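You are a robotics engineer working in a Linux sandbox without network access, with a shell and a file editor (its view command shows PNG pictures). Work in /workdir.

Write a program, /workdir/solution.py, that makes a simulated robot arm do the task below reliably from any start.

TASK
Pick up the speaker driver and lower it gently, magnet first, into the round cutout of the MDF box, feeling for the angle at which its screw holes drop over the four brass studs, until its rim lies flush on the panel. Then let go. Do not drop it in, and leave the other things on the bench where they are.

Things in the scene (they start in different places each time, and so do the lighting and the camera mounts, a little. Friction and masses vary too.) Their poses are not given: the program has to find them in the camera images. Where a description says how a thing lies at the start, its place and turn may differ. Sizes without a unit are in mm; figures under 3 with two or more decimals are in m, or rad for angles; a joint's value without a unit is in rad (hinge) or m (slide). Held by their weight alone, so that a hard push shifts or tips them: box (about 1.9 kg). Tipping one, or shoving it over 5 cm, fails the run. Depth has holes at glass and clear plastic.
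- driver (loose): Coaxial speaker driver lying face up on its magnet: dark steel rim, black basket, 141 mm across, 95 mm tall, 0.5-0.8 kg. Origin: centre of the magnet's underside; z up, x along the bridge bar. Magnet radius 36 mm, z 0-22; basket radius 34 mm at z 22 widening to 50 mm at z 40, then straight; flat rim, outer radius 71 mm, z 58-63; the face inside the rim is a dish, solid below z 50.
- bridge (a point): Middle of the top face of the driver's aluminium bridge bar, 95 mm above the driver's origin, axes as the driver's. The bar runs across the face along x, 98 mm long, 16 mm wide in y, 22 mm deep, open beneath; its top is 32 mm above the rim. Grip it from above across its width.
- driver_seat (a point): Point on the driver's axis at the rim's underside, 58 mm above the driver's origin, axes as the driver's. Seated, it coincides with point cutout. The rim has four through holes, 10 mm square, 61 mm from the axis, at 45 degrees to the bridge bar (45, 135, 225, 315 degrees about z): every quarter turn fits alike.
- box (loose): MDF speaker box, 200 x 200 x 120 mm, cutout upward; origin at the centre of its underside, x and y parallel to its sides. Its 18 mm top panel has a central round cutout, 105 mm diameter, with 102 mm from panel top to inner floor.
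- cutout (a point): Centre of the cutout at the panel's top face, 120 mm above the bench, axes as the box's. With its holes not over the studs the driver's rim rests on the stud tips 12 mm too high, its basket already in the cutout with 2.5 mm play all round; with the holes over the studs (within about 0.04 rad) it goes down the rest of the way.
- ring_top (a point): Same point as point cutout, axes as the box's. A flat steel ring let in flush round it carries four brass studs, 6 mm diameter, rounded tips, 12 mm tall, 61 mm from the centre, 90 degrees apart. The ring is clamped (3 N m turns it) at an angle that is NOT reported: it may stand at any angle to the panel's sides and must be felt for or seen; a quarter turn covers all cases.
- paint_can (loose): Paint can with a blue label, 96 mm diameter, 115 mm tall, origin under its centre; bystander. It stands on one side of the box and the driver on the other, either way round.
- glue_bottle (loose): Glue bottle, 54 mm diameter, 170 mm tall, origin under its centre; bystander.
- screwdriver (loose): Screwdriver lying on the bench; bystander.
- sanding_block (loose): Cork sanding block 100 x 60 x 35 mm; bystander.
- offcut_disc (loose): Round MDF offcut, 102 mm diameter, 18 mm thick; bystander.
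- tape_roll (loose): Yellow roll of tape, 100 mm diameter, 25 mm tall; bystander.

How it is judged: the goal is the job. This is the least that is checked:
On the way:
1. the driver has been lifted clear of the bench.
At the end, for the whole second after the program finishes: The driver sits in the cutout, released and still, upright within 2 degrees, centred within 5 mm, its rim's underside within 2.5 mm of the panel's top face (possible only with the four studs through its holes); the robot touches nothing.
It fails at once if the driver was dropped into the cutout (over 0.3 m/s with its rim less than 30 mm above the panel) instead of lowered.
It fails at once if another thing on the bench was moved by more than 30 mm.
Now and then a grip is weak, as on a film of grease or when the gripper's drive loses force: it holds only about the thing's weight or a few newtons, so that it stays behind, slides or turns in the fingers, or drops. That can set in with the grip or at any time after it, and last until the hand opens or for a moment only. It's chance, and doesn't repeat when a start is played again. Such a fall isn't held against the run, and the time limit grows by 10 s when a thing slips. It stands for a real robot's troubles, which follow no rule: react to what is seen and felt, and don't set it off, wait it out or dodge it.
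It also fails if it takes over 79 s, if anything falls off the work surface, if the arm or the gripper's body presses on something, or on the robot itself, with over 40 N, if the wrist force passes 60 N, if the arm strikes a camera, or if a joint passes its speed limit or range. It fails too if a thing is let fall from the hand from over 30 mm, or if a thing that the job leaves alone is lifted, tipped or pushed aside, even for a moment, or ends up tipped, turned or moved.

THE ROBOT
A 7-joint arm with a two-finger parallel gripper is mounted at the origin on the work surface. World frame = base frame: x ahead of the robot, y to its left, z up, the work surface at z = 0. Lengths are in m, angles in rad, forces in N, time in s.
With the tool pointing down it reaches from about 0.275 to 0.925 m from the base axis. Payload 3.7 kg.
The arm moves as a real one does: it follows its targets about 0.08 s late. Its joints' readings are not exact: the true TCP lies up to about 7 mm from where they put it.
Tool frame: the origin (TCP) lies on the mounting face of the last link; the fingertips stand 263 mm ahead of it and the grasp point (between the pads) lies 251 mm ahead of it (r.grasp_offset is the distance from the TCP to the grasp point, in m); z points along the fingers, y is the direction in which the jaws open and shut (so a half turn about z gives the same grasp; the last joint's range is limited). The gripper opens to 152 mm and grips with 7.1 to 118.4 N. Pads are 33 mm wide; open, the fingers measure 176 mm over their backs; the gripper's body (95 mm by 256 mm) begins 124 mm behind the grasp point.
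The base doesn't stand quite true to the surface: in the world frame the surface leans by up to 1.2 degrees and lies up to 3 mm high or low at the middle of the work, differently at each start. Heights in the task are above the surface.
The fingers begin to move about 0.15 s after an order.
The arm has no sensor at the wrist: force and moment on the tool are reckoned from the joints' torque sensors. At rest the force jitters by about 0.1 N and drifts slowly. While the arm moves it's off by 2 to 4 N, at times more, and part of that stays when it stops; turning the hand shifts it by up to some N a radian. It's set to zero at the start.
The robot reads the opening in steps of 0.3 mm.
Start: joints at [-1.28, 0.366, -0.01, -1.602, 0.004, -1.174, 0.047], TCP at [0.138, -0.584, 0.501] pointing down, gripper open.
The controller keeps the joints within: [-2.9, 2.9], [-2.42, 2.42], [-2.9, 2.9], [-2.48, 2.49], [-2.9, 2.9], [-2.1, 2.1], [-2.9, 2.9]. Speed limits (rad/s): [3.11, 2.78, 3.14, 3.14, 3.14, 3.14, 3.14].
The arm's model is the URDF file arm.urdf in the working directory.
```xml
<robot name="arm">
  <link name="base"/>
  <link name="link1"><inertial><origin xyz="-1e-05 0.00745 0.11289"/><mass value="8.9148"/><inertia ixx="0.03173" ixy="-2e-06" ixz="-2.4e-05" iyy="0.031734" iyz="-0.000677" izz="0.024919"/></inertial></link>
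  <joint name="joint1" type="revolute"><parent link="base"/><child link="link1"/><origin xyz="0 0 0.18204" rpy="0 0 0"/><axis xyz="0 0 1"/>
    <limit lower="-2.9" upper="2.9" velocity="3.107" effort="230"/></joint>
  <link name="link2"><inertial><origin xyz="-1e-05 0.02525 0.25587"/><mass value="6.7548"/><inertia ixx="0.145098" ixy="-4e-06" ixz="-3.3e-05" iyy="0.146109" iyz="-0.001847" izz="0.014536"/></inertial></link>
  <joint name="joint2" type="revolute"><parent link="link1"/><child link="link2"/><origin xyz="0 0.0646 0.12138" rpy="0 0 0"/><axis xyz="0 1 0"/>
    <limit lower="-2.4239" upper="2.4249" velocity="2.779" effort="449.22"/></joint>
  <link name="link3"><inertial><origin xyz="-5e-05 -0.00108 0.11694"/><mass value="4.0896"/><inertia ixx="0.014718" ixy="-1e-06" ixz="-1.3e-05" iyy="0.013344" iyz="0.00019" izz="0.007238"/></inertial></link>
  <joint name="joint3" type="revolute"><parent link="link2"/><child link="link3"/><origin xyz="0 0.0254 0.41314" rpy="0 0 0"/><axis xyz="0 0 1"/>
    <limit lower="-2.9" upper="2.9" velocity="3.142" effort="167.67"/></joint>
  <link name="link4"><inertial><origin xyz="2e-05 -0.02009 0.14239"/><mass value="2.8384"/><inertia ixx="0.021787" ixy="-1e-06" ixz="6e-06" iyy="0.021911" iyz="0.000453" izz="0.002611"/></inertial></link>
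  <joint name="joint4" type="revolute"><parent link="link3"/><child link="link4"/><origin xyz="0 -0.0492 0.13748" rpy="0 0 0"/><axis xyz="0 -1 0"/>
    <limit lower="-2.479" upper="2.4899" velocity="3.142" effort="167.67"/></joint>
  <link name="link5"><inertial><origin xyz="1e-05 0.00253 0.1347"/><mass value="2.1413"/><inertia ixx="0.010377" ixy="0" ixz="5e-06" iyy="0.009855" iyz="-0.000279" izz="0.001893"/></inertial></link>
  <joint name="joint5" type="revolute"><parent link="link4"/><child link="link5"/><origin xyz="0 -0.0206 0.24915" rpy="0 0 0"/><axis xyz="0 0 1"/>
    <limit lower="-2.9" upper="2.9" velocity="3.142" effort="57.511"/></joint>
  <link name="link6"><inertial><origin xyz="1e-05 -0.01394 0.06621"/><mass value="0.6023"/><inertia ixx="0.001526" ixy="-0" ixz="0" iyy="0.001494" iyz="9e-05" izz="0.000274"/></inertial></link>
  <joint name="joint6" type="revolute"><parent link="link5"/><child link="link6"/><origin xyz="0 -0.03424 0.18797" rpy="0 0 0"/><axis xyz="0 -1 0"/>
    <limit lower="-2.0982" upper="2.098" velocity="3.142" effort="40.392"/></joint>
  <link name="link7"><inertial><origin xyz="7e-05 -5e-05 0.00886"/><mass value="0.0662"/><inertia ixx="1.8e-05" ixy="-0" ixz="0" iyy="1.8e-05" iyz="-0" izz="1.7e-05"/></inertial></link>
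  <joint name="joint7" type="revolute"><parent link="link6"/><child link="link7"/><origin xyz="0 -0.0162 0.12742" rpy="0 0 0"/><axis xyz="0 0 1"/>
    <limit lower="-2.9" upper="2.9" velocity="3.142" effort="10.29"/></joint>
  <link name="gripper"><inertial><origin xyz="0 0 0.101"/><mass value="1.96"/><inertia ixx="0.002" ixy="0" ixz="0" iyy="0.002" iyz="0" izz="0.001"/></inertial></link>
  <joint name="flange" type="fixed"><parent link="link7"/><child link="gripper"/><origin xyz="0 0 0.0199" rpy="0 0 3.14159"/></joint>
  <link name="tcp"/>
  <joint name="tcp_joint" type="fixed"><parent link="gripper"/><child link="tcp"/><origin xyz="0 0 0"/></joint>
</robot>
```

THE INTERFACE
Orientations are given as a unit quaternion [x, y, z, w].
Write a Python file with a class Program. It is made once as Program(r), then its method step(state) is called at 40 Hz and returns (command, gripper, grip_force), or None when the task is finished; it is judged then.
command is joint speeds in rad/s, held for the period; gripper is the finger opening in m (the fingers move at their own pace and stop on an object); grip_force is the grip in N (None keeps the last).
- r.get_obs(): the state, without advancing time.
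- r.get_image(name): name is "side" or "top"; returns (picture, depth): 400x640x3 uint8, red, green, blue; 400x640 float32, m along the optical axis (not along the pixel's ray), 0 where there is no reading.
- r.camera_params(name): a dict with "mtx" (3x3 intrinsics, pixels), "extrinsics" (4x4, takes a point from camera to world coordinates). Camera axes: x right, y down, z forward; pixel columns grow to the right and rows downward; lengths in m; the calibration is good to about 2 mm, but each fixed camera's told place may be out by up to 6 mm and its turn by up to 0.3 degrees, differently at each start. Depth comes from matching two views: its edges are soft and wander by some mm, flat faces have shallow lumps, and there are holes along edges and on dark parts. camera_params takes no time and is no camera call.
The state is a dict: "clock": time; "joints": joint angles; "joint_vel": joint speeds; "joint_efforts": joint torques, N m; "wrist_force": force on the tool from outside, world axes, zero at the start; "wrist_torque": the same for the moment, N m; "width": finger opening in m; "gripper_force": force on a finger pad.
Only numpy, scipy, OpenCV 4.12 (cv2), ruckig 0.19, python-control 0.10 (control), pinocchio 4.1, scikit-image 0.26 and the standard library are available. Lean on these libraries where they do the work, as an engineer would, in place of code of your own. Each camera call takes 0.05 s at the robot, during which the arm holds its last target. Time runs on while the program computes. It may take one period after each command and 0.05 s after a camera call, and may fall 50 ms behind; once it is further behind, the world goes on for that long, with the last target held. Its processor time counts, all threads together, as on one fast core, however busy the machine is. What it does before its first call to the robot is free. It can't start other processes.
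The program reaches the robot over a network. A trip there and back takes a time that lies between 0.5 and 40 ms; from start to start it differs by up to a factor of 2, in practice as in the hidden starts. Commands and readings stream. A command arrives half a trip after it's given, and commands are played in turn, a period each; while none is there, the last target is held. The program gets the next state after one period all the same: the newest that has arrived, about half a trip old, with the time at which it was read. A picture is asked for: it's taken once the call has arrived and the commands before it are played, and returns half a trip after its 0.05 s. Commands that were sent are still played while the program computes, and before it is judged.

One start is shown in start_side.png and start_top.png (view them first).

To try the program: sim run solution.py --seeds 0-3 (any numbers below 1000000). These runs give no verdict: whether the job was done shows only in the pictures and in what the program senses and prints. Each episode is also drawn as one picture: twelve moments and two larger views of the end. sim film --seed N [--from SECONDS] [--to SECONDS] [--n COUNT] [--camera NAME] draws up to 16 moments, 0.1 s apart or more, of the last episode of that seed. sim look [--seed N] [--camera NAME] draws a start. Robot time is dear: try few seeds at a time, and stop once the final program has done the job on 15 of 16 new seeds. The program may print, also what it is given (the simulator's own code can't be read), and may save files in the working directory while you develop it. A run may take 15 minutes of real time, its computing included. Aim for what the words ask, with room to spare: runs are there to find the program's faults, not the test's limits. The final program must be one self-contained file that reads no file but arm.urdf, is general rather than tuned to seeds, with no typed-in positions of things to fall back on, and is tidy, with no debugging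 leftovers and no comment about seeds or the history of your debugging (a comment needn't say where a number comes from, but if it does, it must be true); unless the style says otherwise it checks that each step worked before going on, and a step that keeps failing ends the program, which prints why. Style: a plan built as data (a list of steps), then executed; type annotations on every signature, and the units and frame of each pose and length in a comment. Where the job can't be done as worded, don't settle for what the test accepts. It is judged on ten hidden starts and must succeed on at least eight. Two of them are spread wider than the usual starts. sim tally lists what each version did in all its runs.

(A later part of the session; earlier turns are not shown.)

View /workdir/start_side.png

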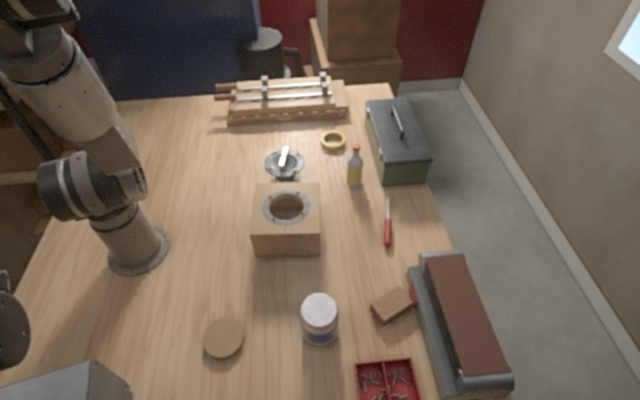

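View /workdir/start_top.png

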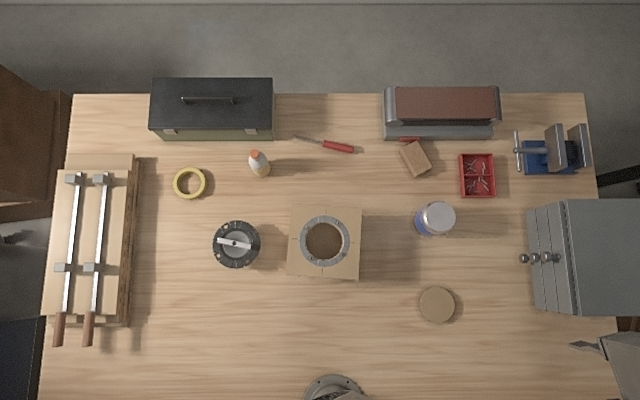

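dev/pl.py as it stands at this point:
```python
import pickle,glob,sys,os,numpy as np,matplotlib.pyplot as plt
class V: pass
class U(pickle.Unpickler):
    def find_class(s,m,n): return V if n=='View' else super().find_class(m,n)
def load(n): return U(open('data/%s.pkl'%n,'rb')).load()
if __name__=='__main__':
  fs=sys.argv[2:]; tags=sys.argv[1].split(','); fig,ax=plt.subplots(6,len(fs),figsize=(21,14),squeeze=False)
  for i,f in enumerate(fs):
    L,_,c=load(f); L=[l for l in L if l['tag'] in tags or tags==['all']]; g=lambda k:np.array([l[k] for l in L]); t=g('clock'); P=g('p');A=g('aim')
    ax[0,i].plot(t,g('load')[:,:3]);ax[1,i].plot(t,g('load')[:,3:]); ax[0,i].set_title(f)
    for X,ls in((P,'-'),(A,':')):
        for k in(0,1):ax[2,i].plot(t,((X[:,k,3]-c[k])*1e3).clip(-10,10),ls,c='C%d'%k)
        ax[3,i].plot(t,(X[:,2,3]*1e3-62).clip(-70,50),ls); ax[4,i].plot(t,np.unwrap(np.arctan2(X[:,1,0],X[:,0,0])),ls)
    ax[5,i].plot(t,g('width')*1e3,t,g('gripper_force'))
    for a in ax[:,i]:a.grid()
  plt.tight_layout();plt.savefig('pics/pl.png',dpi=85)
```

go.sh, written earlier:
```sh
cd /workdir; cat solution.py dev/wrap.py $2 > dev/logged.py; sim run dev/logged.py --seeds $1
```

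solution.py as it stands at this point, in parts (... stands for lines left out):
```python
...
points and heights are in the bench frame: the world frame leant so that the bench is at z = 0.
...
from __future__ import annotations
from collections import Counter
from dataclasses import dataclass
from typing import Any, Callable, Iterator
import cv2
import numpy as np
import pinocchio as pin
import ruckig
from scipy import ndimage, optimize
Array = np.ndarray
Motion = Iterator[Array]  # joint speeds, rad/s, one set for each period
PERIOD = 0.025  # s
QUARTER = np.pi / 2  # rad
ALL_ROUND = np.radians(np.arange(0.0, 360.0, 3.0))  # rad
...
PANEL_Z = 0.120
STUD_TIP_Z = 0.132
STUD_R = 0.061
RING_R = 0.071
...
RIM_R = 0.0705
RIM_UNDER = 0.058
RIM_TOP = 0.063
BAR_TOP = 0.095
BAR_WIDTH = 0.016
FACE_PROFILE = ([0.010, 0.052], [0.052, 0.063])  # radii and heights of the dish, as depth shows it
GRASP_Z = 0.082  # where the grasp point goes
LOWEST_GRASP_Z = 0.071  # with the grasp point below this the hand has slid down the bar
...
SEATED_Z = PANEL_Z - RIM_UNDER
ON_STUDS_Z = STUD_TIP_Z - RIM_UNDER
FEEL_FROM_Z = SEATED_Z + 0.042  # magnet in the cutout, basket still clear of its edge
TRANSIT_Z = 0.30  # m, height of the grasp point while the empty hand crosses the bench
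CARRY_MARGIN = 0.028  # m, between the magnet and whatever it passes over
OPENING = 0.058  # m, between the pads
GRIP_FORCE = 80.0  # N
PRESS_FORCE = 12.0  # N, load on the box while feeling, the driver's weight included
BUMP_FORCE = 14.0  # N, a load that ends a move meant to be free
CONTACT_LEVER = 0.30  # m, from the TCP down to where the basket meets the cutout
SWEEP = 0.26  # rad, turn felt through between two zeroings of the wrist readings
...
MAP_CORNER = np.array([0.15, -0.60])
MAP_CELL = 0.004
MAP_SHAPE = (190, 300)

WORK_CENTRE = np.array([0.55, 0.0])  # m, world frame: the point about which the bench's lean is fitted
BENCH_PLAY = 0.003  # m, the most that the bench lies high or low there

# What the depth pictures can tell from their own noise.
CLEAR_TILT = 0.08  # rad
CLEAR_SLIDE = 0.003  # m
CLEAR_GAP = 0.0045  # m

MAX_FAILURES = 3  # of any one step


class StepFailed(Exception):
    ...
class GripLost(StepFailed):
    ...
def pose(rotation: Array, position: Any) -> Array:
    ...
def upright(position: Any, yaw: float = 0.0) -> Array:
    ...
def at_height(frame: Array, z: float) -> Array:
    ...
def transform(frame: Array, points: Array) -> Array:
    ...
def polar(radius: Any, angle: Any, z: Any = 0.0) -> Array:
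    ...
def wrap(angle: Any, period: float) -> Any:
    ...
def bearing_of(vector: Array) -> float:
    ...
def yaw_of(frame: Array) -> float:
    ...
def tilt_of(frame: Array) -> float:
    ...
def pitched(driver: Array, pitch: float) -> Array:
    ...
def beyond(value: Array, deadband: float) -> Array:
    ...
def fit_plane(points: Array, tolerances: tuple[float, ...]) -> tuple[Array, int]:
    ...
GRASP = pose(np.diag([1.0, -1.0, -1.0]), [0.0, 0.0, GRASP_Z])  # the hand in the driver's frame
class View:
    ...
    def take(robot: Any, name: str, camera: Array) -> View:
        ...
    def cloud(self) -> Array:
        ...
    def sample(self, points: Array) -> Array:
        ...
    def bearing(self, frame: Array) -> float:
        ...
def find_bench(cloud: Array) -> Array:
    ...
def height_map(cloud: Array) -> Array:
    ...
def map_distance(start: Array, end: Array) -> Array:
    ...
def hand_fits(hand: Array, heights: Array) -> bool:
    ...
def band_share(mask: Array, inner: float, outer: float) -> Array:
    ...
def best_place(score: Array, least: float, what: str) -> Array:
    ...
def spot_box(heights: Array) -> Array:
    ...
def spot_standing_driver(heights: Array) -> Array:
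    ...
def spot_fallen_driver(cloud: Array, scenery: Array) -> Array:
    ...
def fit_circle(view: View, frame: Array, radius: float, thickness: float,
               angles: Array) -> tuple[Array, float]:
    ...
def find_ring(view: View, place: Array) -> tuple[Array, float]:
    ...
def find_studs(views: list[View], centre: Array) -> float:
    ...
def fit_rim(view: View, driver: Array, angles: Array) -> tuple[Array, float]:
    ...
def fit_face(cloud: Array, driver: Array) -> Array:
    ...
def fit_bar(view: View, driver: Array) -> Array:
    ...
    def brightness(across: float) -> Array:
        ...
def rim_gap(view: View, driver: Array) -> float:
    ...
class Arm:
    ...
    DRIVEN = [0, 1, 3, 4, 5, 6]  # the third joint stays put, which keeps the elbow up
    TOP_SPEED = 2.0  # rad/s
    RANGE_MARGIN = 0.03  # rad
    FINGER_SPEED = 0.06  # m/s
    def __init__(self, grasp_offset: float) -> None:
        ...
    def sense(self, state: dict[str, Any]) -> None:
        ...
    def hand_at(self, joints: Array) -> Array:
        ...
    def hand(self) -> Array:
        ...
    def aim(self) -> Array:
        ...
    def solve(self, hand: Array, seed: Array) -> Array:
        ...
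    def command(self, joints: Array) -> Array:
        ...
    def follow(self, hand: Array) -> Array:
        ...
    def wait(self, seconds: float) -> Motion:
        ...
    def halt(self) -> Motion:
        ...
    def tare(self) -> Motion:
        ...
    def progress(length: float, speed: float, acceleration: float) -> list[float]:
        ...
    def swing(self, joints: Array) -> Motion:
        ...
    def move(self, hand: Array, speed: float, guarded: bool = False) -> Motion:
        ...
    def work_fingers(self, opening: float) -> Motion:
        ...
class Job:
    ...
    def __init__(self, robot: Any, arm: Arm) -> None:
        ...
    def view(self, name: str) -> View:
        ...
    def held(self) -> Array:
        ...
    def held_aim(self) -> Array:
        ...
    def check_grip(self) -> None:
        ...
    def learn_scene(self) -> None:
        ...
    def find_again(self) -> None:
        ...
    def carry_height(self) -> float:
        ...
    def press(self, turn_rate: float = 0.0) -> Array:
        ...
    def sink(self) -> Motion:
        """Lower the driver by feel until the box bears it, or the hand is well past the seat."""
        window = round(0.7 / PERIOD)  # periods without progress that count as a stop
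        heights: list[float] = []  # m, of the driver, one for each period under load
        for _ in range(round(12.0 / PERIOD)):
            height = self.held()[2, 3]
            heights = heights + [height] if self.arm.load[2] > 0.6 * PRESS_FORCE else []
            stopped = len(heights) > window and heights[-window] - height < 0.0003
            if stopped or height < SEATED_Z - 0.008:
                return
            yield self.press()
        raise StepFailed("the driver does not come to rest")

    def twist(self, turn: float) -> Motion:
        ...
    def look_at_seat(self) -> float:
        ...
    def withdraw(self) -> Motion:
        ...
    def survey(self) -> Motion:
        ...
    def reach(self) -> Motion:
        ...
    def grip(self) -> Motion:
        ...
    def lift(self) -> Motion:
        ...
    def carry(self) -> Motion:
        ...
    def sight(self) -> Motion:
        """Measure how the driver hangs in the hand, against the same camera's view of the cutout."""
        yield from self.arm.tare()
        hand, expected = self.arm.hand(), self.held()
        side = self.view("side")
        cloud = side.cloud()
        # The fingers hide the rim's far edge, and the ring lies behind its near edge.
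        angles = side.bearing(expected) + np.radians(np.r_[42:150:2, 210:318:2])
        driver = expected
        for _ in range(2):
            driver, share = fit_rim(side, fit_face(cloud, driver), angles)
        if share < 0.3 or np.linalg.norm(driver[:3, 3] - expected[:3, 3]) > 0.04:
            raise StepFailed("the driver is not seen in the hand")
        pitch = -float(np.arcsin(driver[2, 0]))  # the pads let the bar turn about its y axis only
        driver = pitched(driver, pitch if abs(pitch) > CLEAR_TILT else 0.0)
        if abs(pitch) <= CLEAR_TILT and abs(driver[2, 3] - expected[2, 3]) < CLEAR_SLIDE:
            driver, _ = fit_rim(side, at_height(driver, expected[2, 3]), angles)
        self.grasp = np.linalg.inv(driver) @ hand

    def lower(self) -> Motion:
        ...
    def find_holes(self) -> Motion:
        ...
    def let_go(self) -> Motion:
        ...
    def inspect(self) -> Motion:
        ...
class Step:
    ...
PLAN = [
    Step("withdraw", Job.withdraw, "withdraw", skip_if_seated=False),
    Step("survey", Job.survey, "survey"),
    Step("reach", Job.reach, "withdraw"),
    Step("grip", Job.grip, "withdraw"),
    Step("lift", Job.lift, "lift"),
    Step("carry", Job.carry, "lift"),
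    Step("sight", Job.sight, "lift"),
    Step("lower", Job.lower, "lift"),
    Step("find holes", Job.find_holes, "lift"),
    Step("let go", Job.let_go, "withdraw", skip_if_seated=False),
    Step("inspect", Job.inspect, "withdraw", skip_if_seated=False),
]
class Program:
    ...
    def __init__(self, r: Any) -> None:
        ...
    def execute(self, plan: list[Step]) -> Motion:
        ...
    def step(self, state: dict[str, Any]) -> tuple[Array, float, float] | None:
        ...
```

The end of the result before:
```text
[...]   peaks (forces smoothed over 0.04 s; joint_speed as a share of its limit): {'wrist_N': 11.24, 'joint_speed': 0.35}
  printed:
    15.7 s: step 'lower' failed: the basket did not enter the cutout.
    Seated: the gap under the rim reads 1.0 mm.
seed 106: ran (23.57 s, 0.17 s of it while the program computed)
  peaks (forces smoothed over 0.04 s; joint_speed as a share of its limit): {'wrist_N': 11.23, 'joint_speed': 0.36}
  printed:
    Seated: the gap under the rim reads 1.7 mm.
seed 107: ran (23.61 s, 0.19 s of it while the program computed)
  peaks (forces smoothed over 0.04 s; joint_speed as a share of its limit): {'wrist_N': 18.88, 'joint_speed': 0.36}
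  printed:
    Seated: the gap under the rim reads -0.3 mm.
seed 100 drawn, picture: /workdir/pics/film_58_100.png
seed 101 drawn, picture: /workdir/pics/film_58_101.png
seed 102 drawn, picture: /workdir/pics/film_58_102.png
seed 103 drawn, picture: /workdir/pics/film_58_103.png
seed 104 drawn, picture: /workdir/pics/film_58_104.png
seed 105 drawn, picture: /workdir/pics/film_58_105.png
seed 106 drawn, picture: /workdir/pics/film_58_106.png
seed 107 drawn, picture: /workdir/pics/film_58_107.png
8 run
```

```bash
cd /workdir; sh dev/go.sh 105,107 2>&1 | tee /tmp/o; grep -q file /tmp/o || (sh dev/go.sh 105; sh dev/go.sh 107) | tee /tmp/o; python dev/pl.py all $(grep -o 'r_[0-9]*_[0-9]*' /tmp/o)
```

View /workdir/pics/pl.png

```text
seed 105: ran (23.33 s, 0.24 s of it while the program computed)
  peaks (forces smoothed over 0.04 s; joint_speed as a share of its limit): {'wrist_N': 11.24, 'joint_speed': 0.35}
  printed:
      cutout [551. -28.] drv [ 540. -288.    0.] tilt 0.00 stud 41
      share 0.86  share 0.86  share 0.88  in hand [ 0.9 -4.3 82. ] tilt 0.000
      gap 2.3 kin -0.4
      lower t=19.1 off [ 0.7 -0.5] yaw err -0.001 load [-1.8 -0.3 15.8  0.1  1.1 -0.1]
      gap 1.4 kin 2.3
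    Seated: the gap under the rim reads 1.4 mm.
      file r_218_5510 min grip 80 max q7 1.64
seed 107: ran (23.68 s, 0.24 s of it while the program computed)
  peaks (forces smoothed over 0.04 s; joint_speed as a share of its limit): {'wrist_N': 18.17, 'joint_speed': 0.36}
  printed:
      cutout [488. -83.] drv [420. 387.   0.] tilt 0.00 stud 89
      share 0.96  share 0.98  in hand [ 1.3  6.  77.5] tilt 0.000
      gap -0.0 kin 2.6
      lower t=19.4 off [ 0.9 -0.1] yaw err 0.000 load [-3.3  0.6 21.6  0.6  0.9  0.3]
      gap -0.1 kin -0.0
    Seated: the gap under the rim reads -0.1 mm.
      file r_221_4884 min grip 80 max q7 0.72
seed 105 drawn, picture: /workdir/pics/film_60_105.png
seed 107 drawn, picture: /workdir/pics/film_60_107.png
2 run
```

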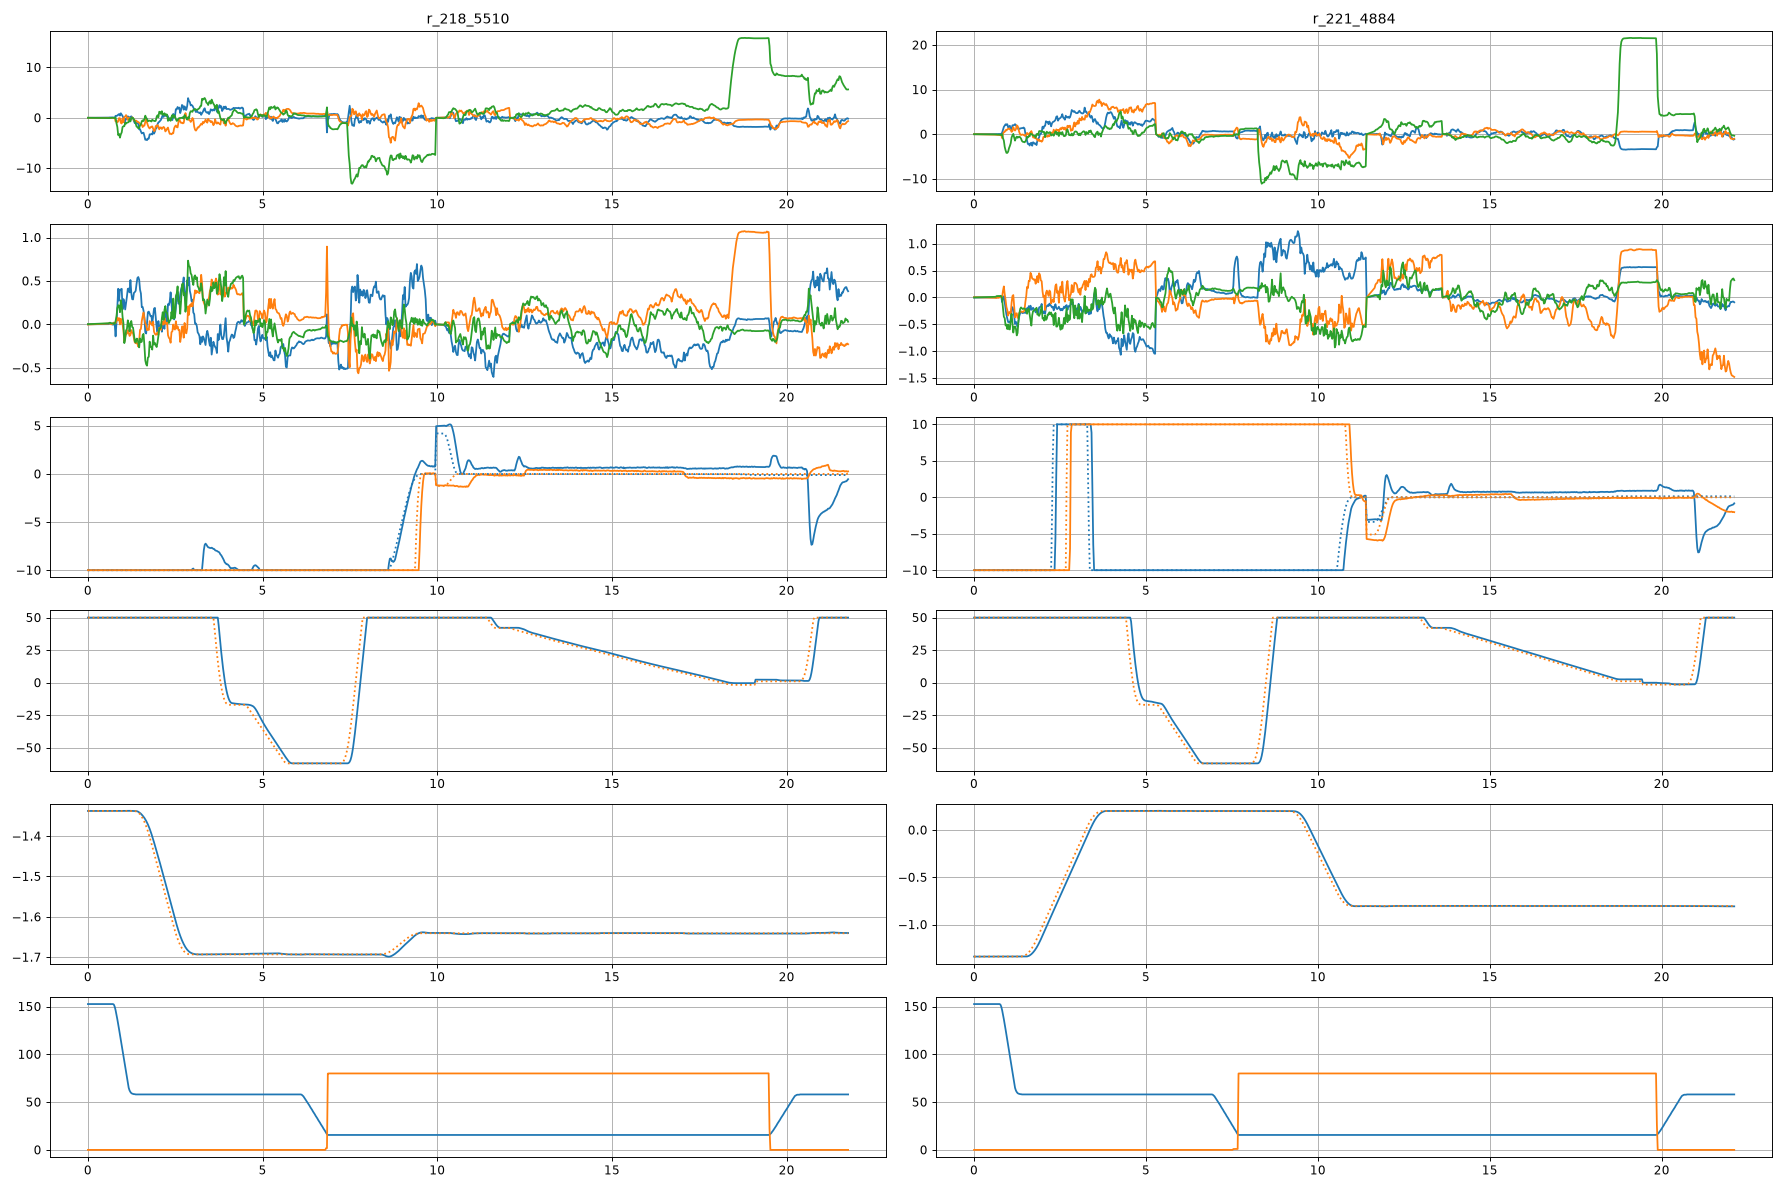

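View /workdir/pics/film_58_105.png

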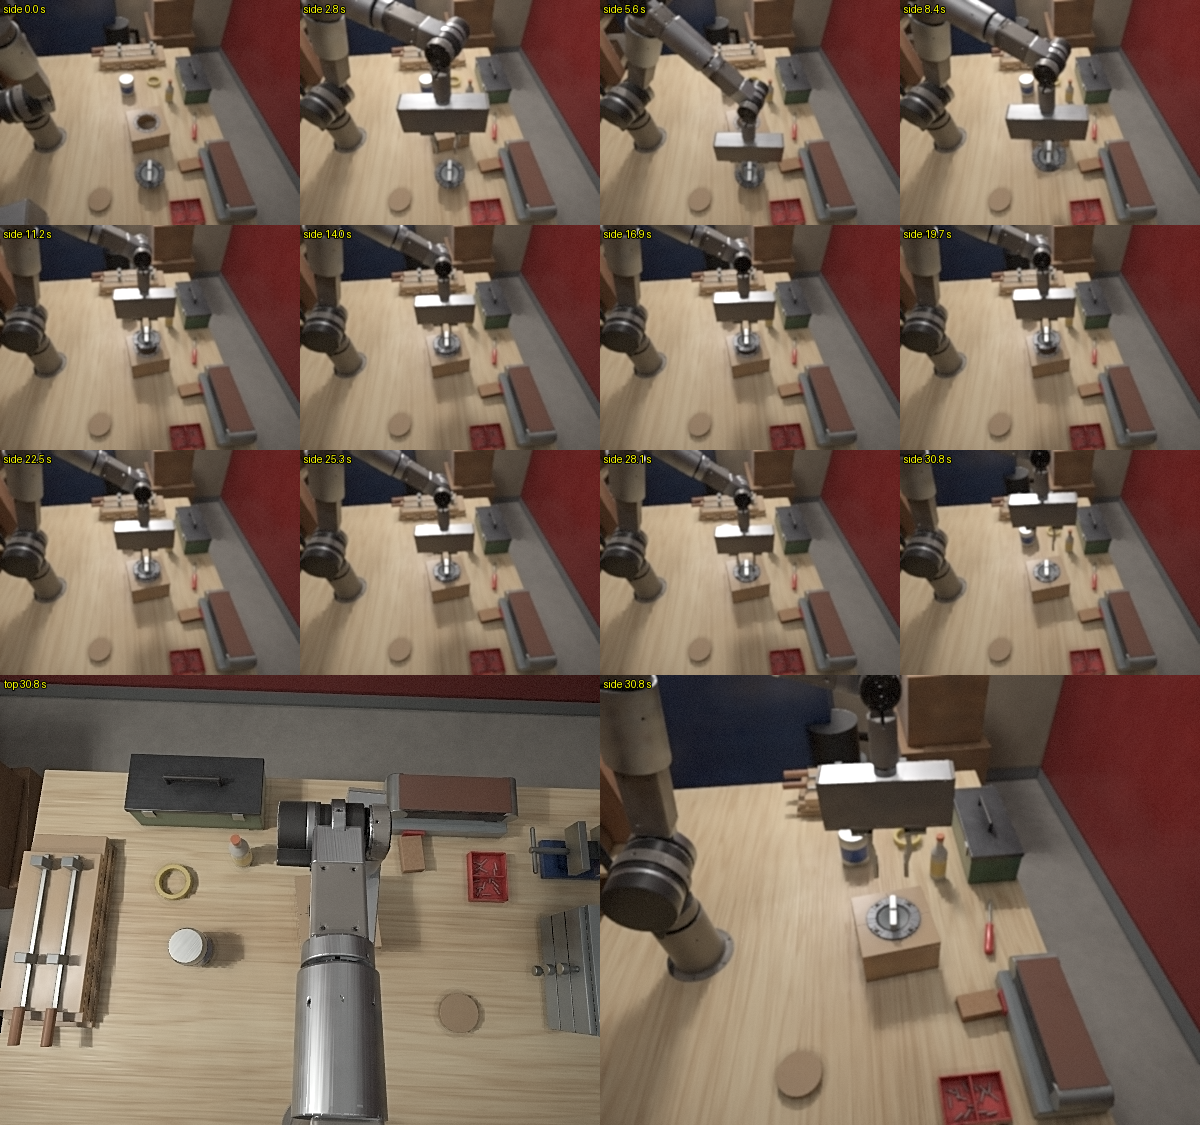

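```bash
cd /workdir; python - <<'E'
s=open('solution.py').read()
def rep(a,b):
    global s
    assert a in s,a
    s=s.replace(a,b)
rep('''        if abs(pitch) <= CLEAR_TILT and abs(driver[2, 3] - expected[2, 3]) < CLEAR_SLIDE:
            driver, _ = fit_rim(side, at_height(driver, expected[2, 3]), angles)
''','''        slide = beyond(driver[2:3, 3] - expected[2, 3], CLEAR_SLIDE)[0]  # m, up or down in the fingers
        driver, _ = fit_rim(side, at_height(driver, expected[2, 3] + slide), angles)
''')
rep("CLEAR_SLIDE = 0.003","CLEAR_SLIDE = 0.002")
rep("> 0.6 * PRESS_FORCE","> 0.8 * PRESS_FORCE")
open('solution.py','w').write(s)
E
sim run solution.py --seeds 200-207 | grep -v drawn
```

```text
seed 200: ran (22.27 s, 0.19 s of it while the program computed)
  peaks (forces smoothed over 0.04 s; joint_speed as a share of its limit): {'wrist_N': 13.23, 'joint_speed': 0.36}
  printed:
    Seated: the gap under the rim reads 0.0 mm.
seed 201: ran (23.97 s, 0.18 s of it while the program computed)
  peaks (forces smoothed over 0.04 s; joint_speed as a share of its limit): {'wrist_N': 9.87, 'joint_speed': 0.36}
  printed:
    Seated: the gap under the rim reads 0.0 mm.
seed 202: ran (23.13 s, 0.18 s of it while the program computed)
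  peaks (forces smoothed over 0.04 s; joint_speed as a share of its limit): {'wrist_N': 16.58, 'joint_speed': 0.35}
  printed:
    Seated: the gap under the rim reads 1.2 mm.
seed 203: ran (22.93 s, 0.17 s of it while the program computed)
  peaks (forces smoothed over 0.04 s; joint_speed as a share of its limit): {'wrist_N': 8.56, 'joint_speed': 0.36}
  printed:
    Seated: the gap under the rim reads -0.7 mm.
seed 204: ran (23.53 s, 0.22 s of it while the program computed)
  peaks (forces smoothed over 0.04 s; joint_speed as a share of its limit): {'wrist_N': 13.29, 'joint_speed': 0.35}
  printed:
    Seated: the gap under the rim reads 0.6 mm.
seed 205: ran (22.22 s, 0.14 s of it while the program computed)
  peaks (forces smoothed over 0.04 s; joint_speed as a share of its limit): {'wrist_N': 15.09, 'joint_speed': 0.45}
  printed:
    Seated: the gap under the rim reads -0.1 mm.
seed 206: ran (22.94 s, 0.25 s of it while the program computed)
  peaks (forces smoothed over 0.04 s; joint_speed as a share of its limit): {'wrist_N': 11.99, 'joint_speed': 0.36}
  printed:
    Seated: the gap under the rim reads -0.4 mm.
seed 207: ran (44.29 s, 0.42 s of it while the program computed)
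  peaks (forces smoothed over 0.04 s; joint_speed as a share of its limit): {'wrist_N': 10.76, 'joint_speed': 0.59}
  printed:
    7.5 s: step 'lift' failed: the driver slipped out of the fingers.
    18.4 s: step 'lift' failed: the driver slipped out of the fingers.
    Seated: the gap under the rim reads 0.2 mm.
8 run
```

```bash
cd /workdir; sim film --seed 207 --from 5.5 --to 20.5 --n 16 --camera top; cp $(ls -t pics/part_*207.png | head -1) pics/p207.png; sim run solution.py --seeds 208-215 | grep -v drawn
```

View /workdir/pics/p207.png

```text
picture: /workdir/pics/part_1_207.png
seed 208: ran (22.38 s, 0.2 s of it while the program computed)
  peaks (forces smoothed over 0.04 s; joint_speed as a share of its limit): {'wrist_N': 10.56, 'joint_speed': 0.53}
  printed:
    Seated: the gap under the rim reads -0.1 mm.
seed 209: ran (23.38 s, 0.17 s of it while the program computed)
  peaks (forces smoothed over 0.04 s; joint_speed as a share of its limit): {'wrist_N': 9.81, 'joint_speed': 0.37}
  printed:
    Seated: the gap under the rim reads 0.6 mm.
seed 210: ran (22.82 s, 0.17 s of it while the program computed)
  peaks (forces smoothed over 0.04 s; joint_speed as a share of its limit): {'wrist_N': 13.8, 'joint_speed': 0.47}
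  printed:
    Seated: the gap under the rim reads 0.6 mm.
seed 211: ran (23.07 s, 0.28 s of it while the program computed)
  peaks (forces smoothed over 0.04 s; joint_speed as a share of its limit): {'wrist_N': 11.01, 'joint_speed': 0.64}
  printed:
    Seated: the gap under the rim reads 1.6 mm.
seed 212: ran (23.35 s, 0.23 s of it while the program computed)
  peaks (forces smoothed over 0.04 s; joint_speed as a share of its limit): {'wrist_N': 11.55, 'joint_speed': 0.62}
  printed:
    Seated: the gap under the rim reads -0.2 mm.
seed 213: ran (23.23 s, 0.24 s of it while the program computed)
  peaks (forces smoothed over 0.04 s; joint_speed as a share of its limit): {'wrist_N': 11.58, 'joint_speed': 0.35}
  printed:
    Seated: the gap under the rim reads 2.0 mm.
seed 214: ran (24.07 s, 0.2 s of it while the program computed)
  peaks (forces smoothed over 0.04 s; joint_speed as a share of its limit): {'wrist_N': 16.46, 'joint_speed': 0.36}
  printed:
    Seated: the gap under the rim reads 0.9 mm.
seed 215: ran (23.1 s, 0.23 s of it while the program computed)
  peaks (forces smoothed over 0.04 s; joint_speed as a share of its limit): {'wrist_N': 12.9, 'joint_speed': 0.36}
  printed:
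    Seated: the gap under the rim reads 1.4 mm.
8 run
```

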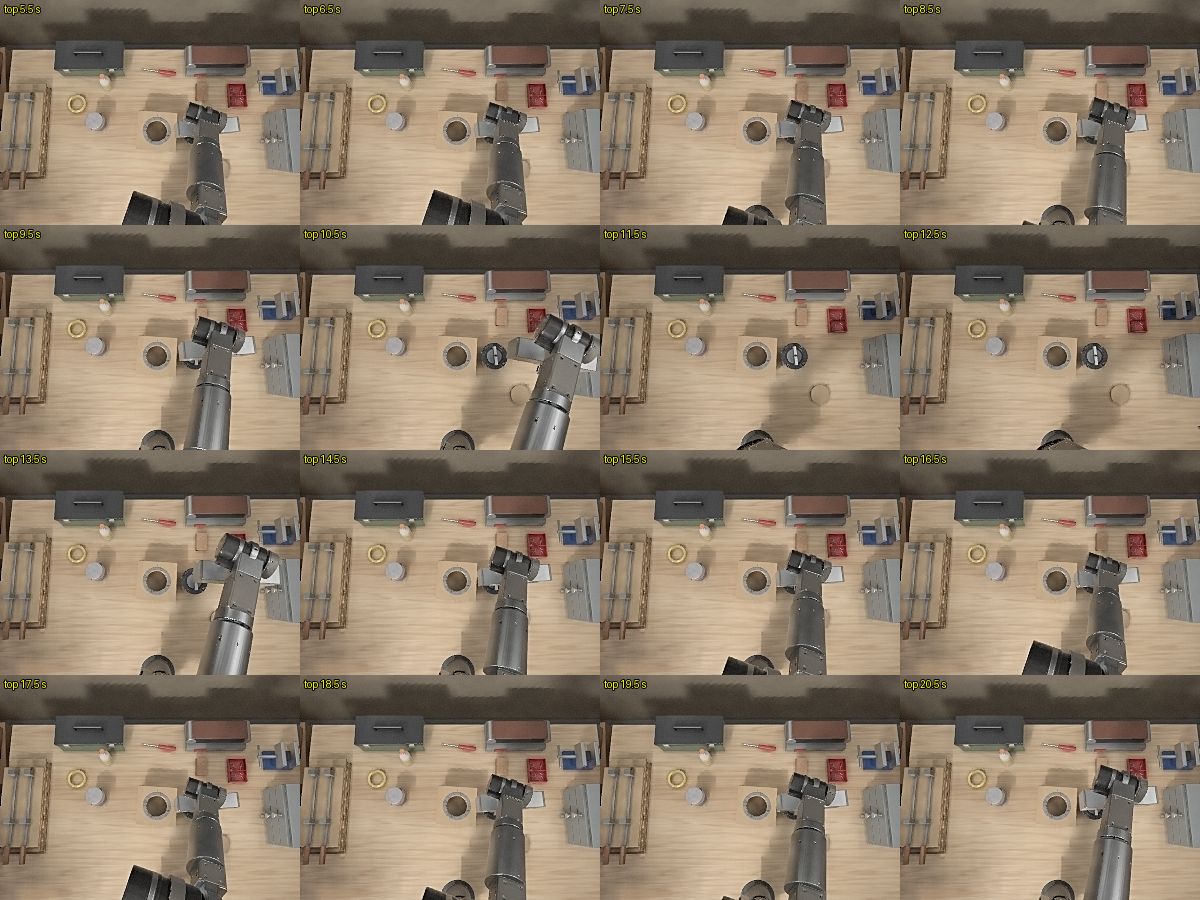

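```bash
cd /workdir; python - <<'E'
import cv2,glob,numpy as np
T=[]
for s in range(200,216):
    im=cv2.imread(glob.glob(f'pics/film_*_{s}.png')[0]); a=cv2.resize(im[0:225,0:300],(600,450))[60:400,170:470]; b=im[675:,600:][60:400,170:470]
    t=np.hstack([a,b]); cv2.putText(t,str(s),(5,20),0,.7,(0,255,255),2); T.append(t)
cv2.imwrite('pics/ends.png',np.vstack([np.hstack(T[i:i+4]) for i in range(0,16,4)]))
E
sim tally | tail -8; grep -n -i "seed\|debug\|print(" solution.py; wc -l solution.py
```

View /workdir/pics/ends.png

```text
version 13, dev/logged.py: 1 runs, on seeds 10; peak wrist force 11 N, highest fall 55 mm, largest shift of a thing to be left alone 0 mm
version 14, dev/logged.py: 1 runs, on seeds 11; peak wrist force 10 N, highest fall 8 mm, largest shift of a thing to be left alone 0 mm
version 15, dev/logged.py: 1 runs, on seeds 12; peak wrist force 10 N, highest fall 0 mm, largest shift of a thing to be left alone 0 mm
version 16, dev/logged.py: 1 runs, on seeds 13; peak wrist force 16 N, highest fall 6 mm, largest shift of a thing to be left alone 0 mm
version 17, dev/logged.py: 1 runs, on seeds 14; peak wrist force 20 N, highest fall 0 mm, largest shift of a thing to be left alone 0 mm
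version 18, solution.py: 8 runs, on seeds 100-107; peak wrist force 19 N, highest fall 0 mm, largest shift of a thing to be left alone 0 mm
version 19, dev/logged.py: 2 runs, on seeds 105,107; peak wrist force 18 N, highest fall 0 mm, largest shift of a thing to be left alone 0 mm
version 20, solution.py as it stands: 16 runs, on seeds 200-215; peak wrist force 17 N, highest fall 0 mm, largest shift of a thing to be left alone 0 mm
410:    def solve(self, hand: Array, seed: Array) -> Array:
411:        """Joint angles (rad) near the seed that put the hand at a pose."""
413:        joints = seed.copy()
663:        seed = arm.target.copy()
664:        seed[0] = bearing_of(self.driver[:3, 3])
665:        seed[6] = (seed[0] - bearing_of(self.cutout)) / 2
666:        if arm.hand_at(seed)[:3, 0] @ self.driver[:3, 0] < 0:
669:        yield from arm.swing(arm.solve(at_height(above, TRANSIT_Z), seed))
768:        print(f"Seated: the gap under the rim reads {1000 * gap:.1f} mm.")
821:                print(f"{self.arm.state['clock']:.1f} s: step '{step.name}' failed: {failure}.")
825:                    print(f"Giving up: step '{step.name}' keeps failing: {failure}.")
833 solution.py
```

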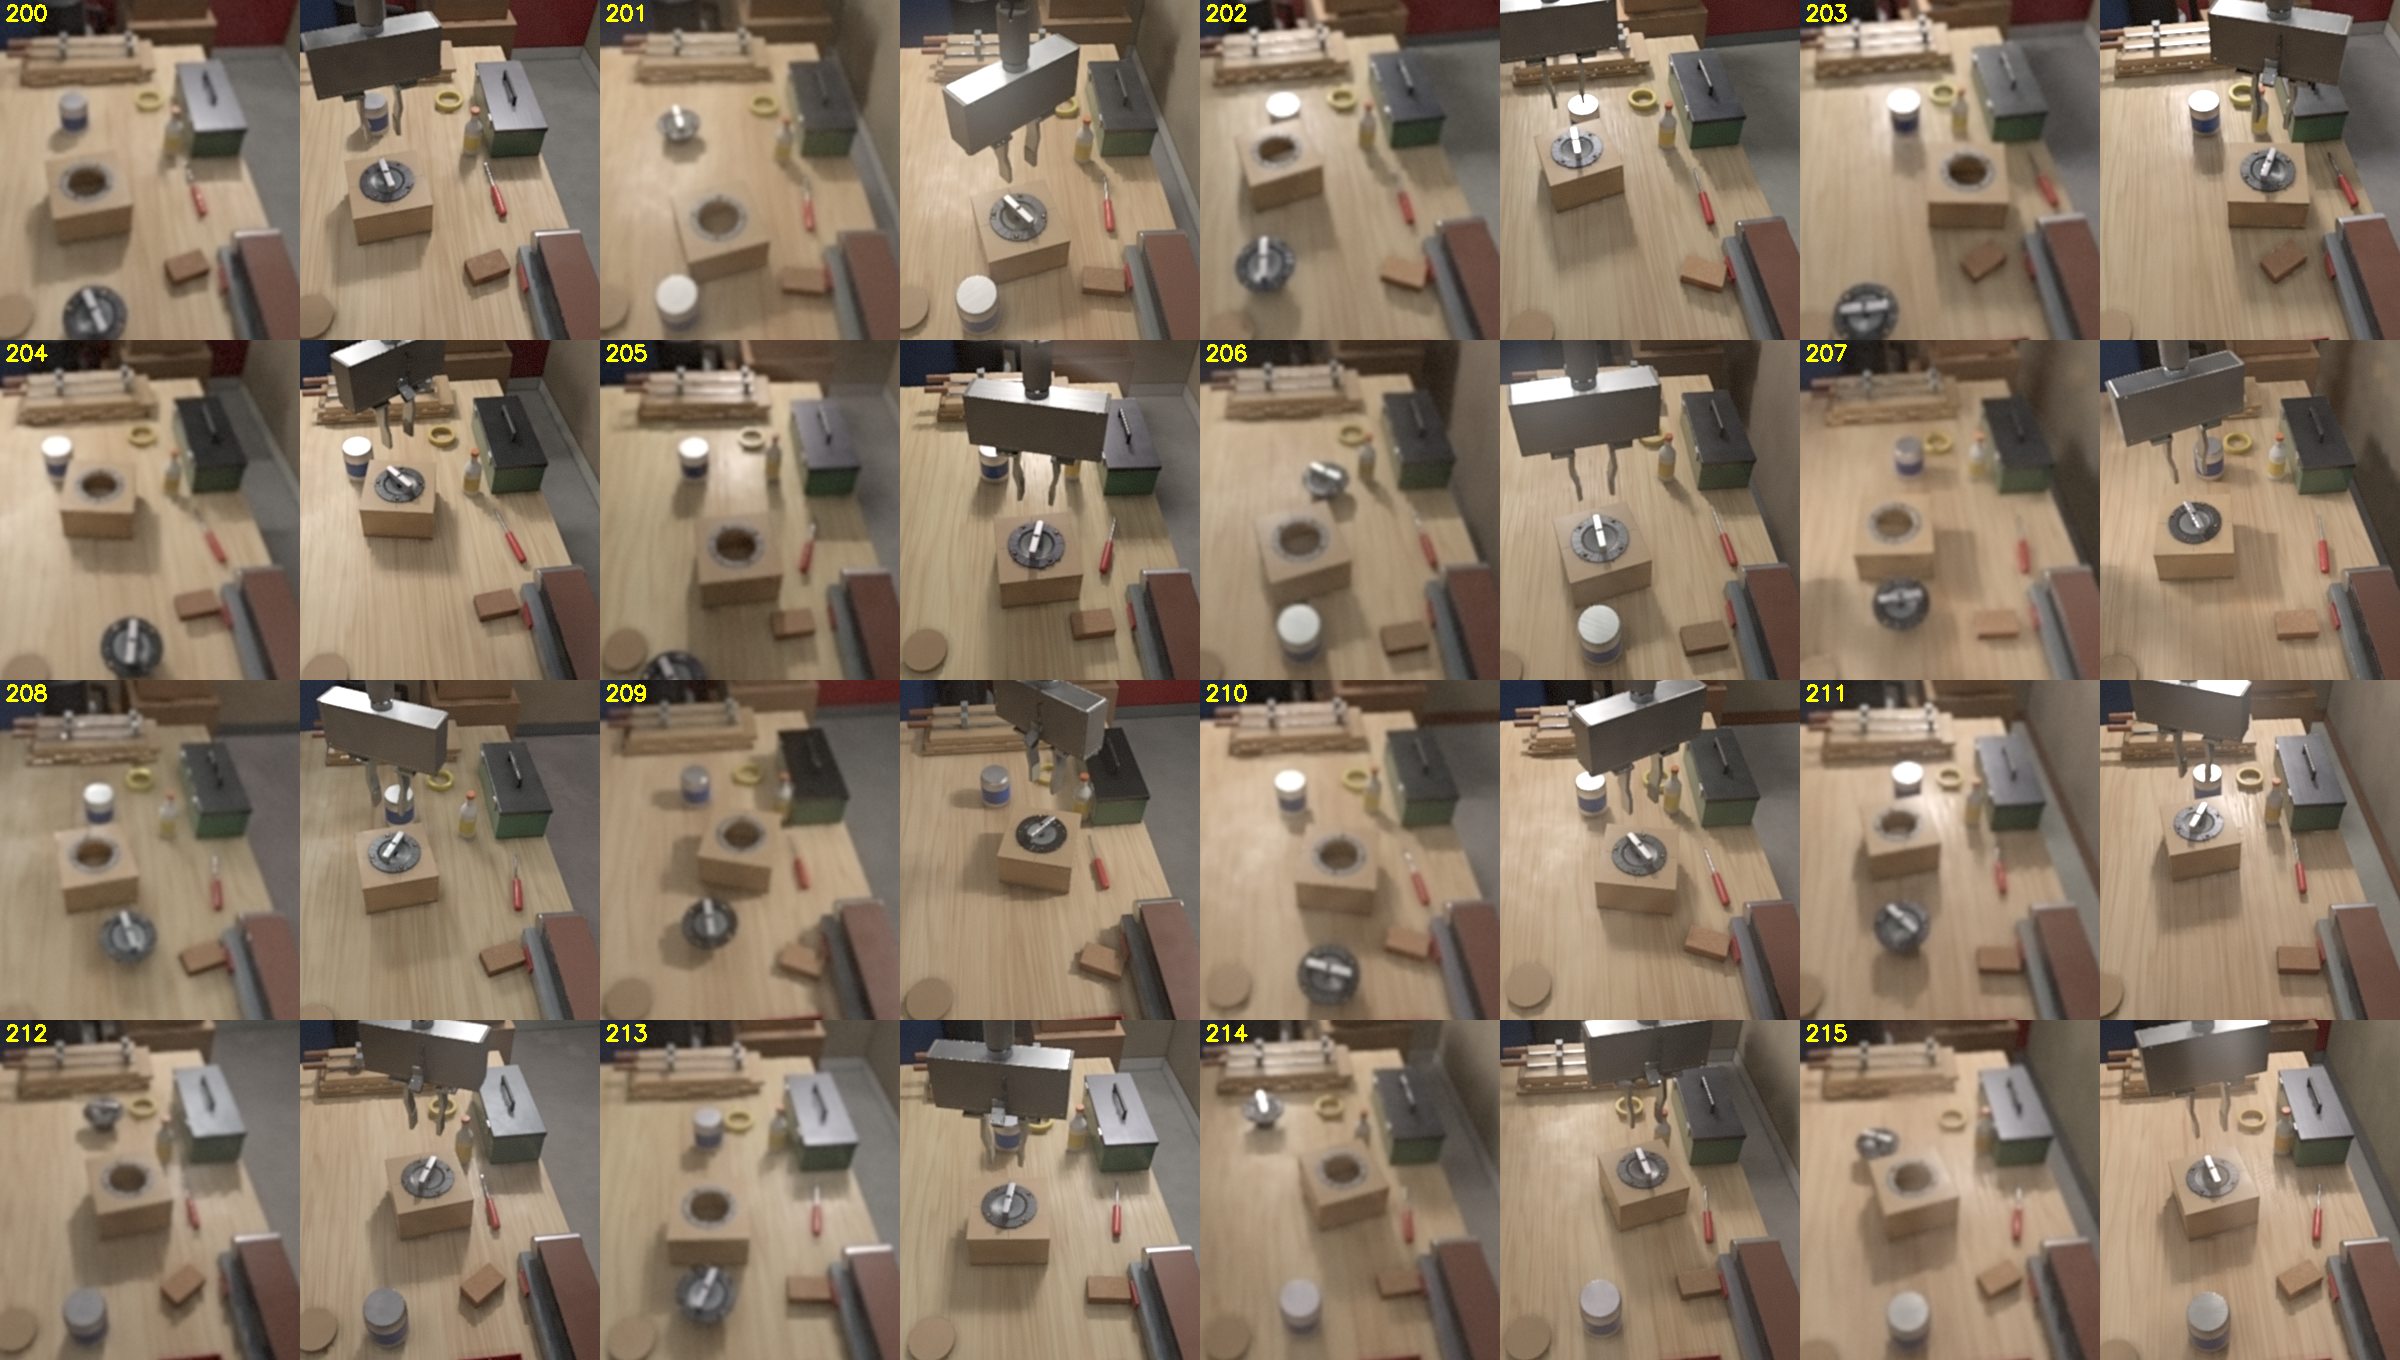

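```bash
cd /workdir; sim tally | head -14; rm -rf data __pycache__ dev/__pycache__
```

```text
versions 1-8: 18 runs
version 9, dev/logged.py: 1 runs, on seeds 9; peak wrist force 16 N, highest fall 78 mm, largest shift of a thing to be left alone 0 mm
version 10, dev/logged.py: 1 runs, on seeds 10; peak wrist force 10 N, highest fall 54 mm, largest shift of a thing to be left alone 0 mm
version 11, dev/cap.py: 24 runs, on seeds 20-43; peak wrist force 0 N, highest fall 0 mm, largest shift of a thing to be left alone 0 mm
version 12, dev/logged.py: 1 runs, on seeds 4; peak wrist force 9 N, highest fall 0 mm, largest shift of a thing to be left alone 0 mm
version 13, dev/logged.py: 1 runs, on seeds 10; peak wrist force 11 N, highest fall 55 mm, largest shift of a thing to be left alone 0 mm
version 14, dev/logged.py: 1 runs, on seeds 11; peak wrist force 10 N, highest fall 8 mm, largest shift of a thing to be left alone 0 mm
version 15, dev/logged.py: 1 runs, on seeds 12; peak wrist force 10 N, highest fall 0 mm, largest shift of a thing to be left alone 0 mm
version 16, dev/logged.py: 1 runs, on seeds 13; peak wrist force 16 N, highest fall 6 mm, largest shift of a thing to be left alone 0 mm
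version 17, dev/logged.py: 1 runs, on seeds 14; peak wrist force 20 N, highest fall 0 mm, largest shift of a thing to be left alone 0 mm
version 18, solution.py: 8 runs, on seeds 100-107; peak wrist force 19 N, highest fall 0 mm, largest shift of a thing to be left alone 0 mm
version 19, dev/logged.py: 2 runs, on seeds 105,107; peak wrist force 18 N, highest fall 0 mm, largest shift of a thing to be left alone 0 mm
version 20, solution.py as it stands: 16 runs, on seeds 200-215; peak wrist force 17 N, highest fall 0 mm, largest shift of a thing to be left alone 0 mm
```

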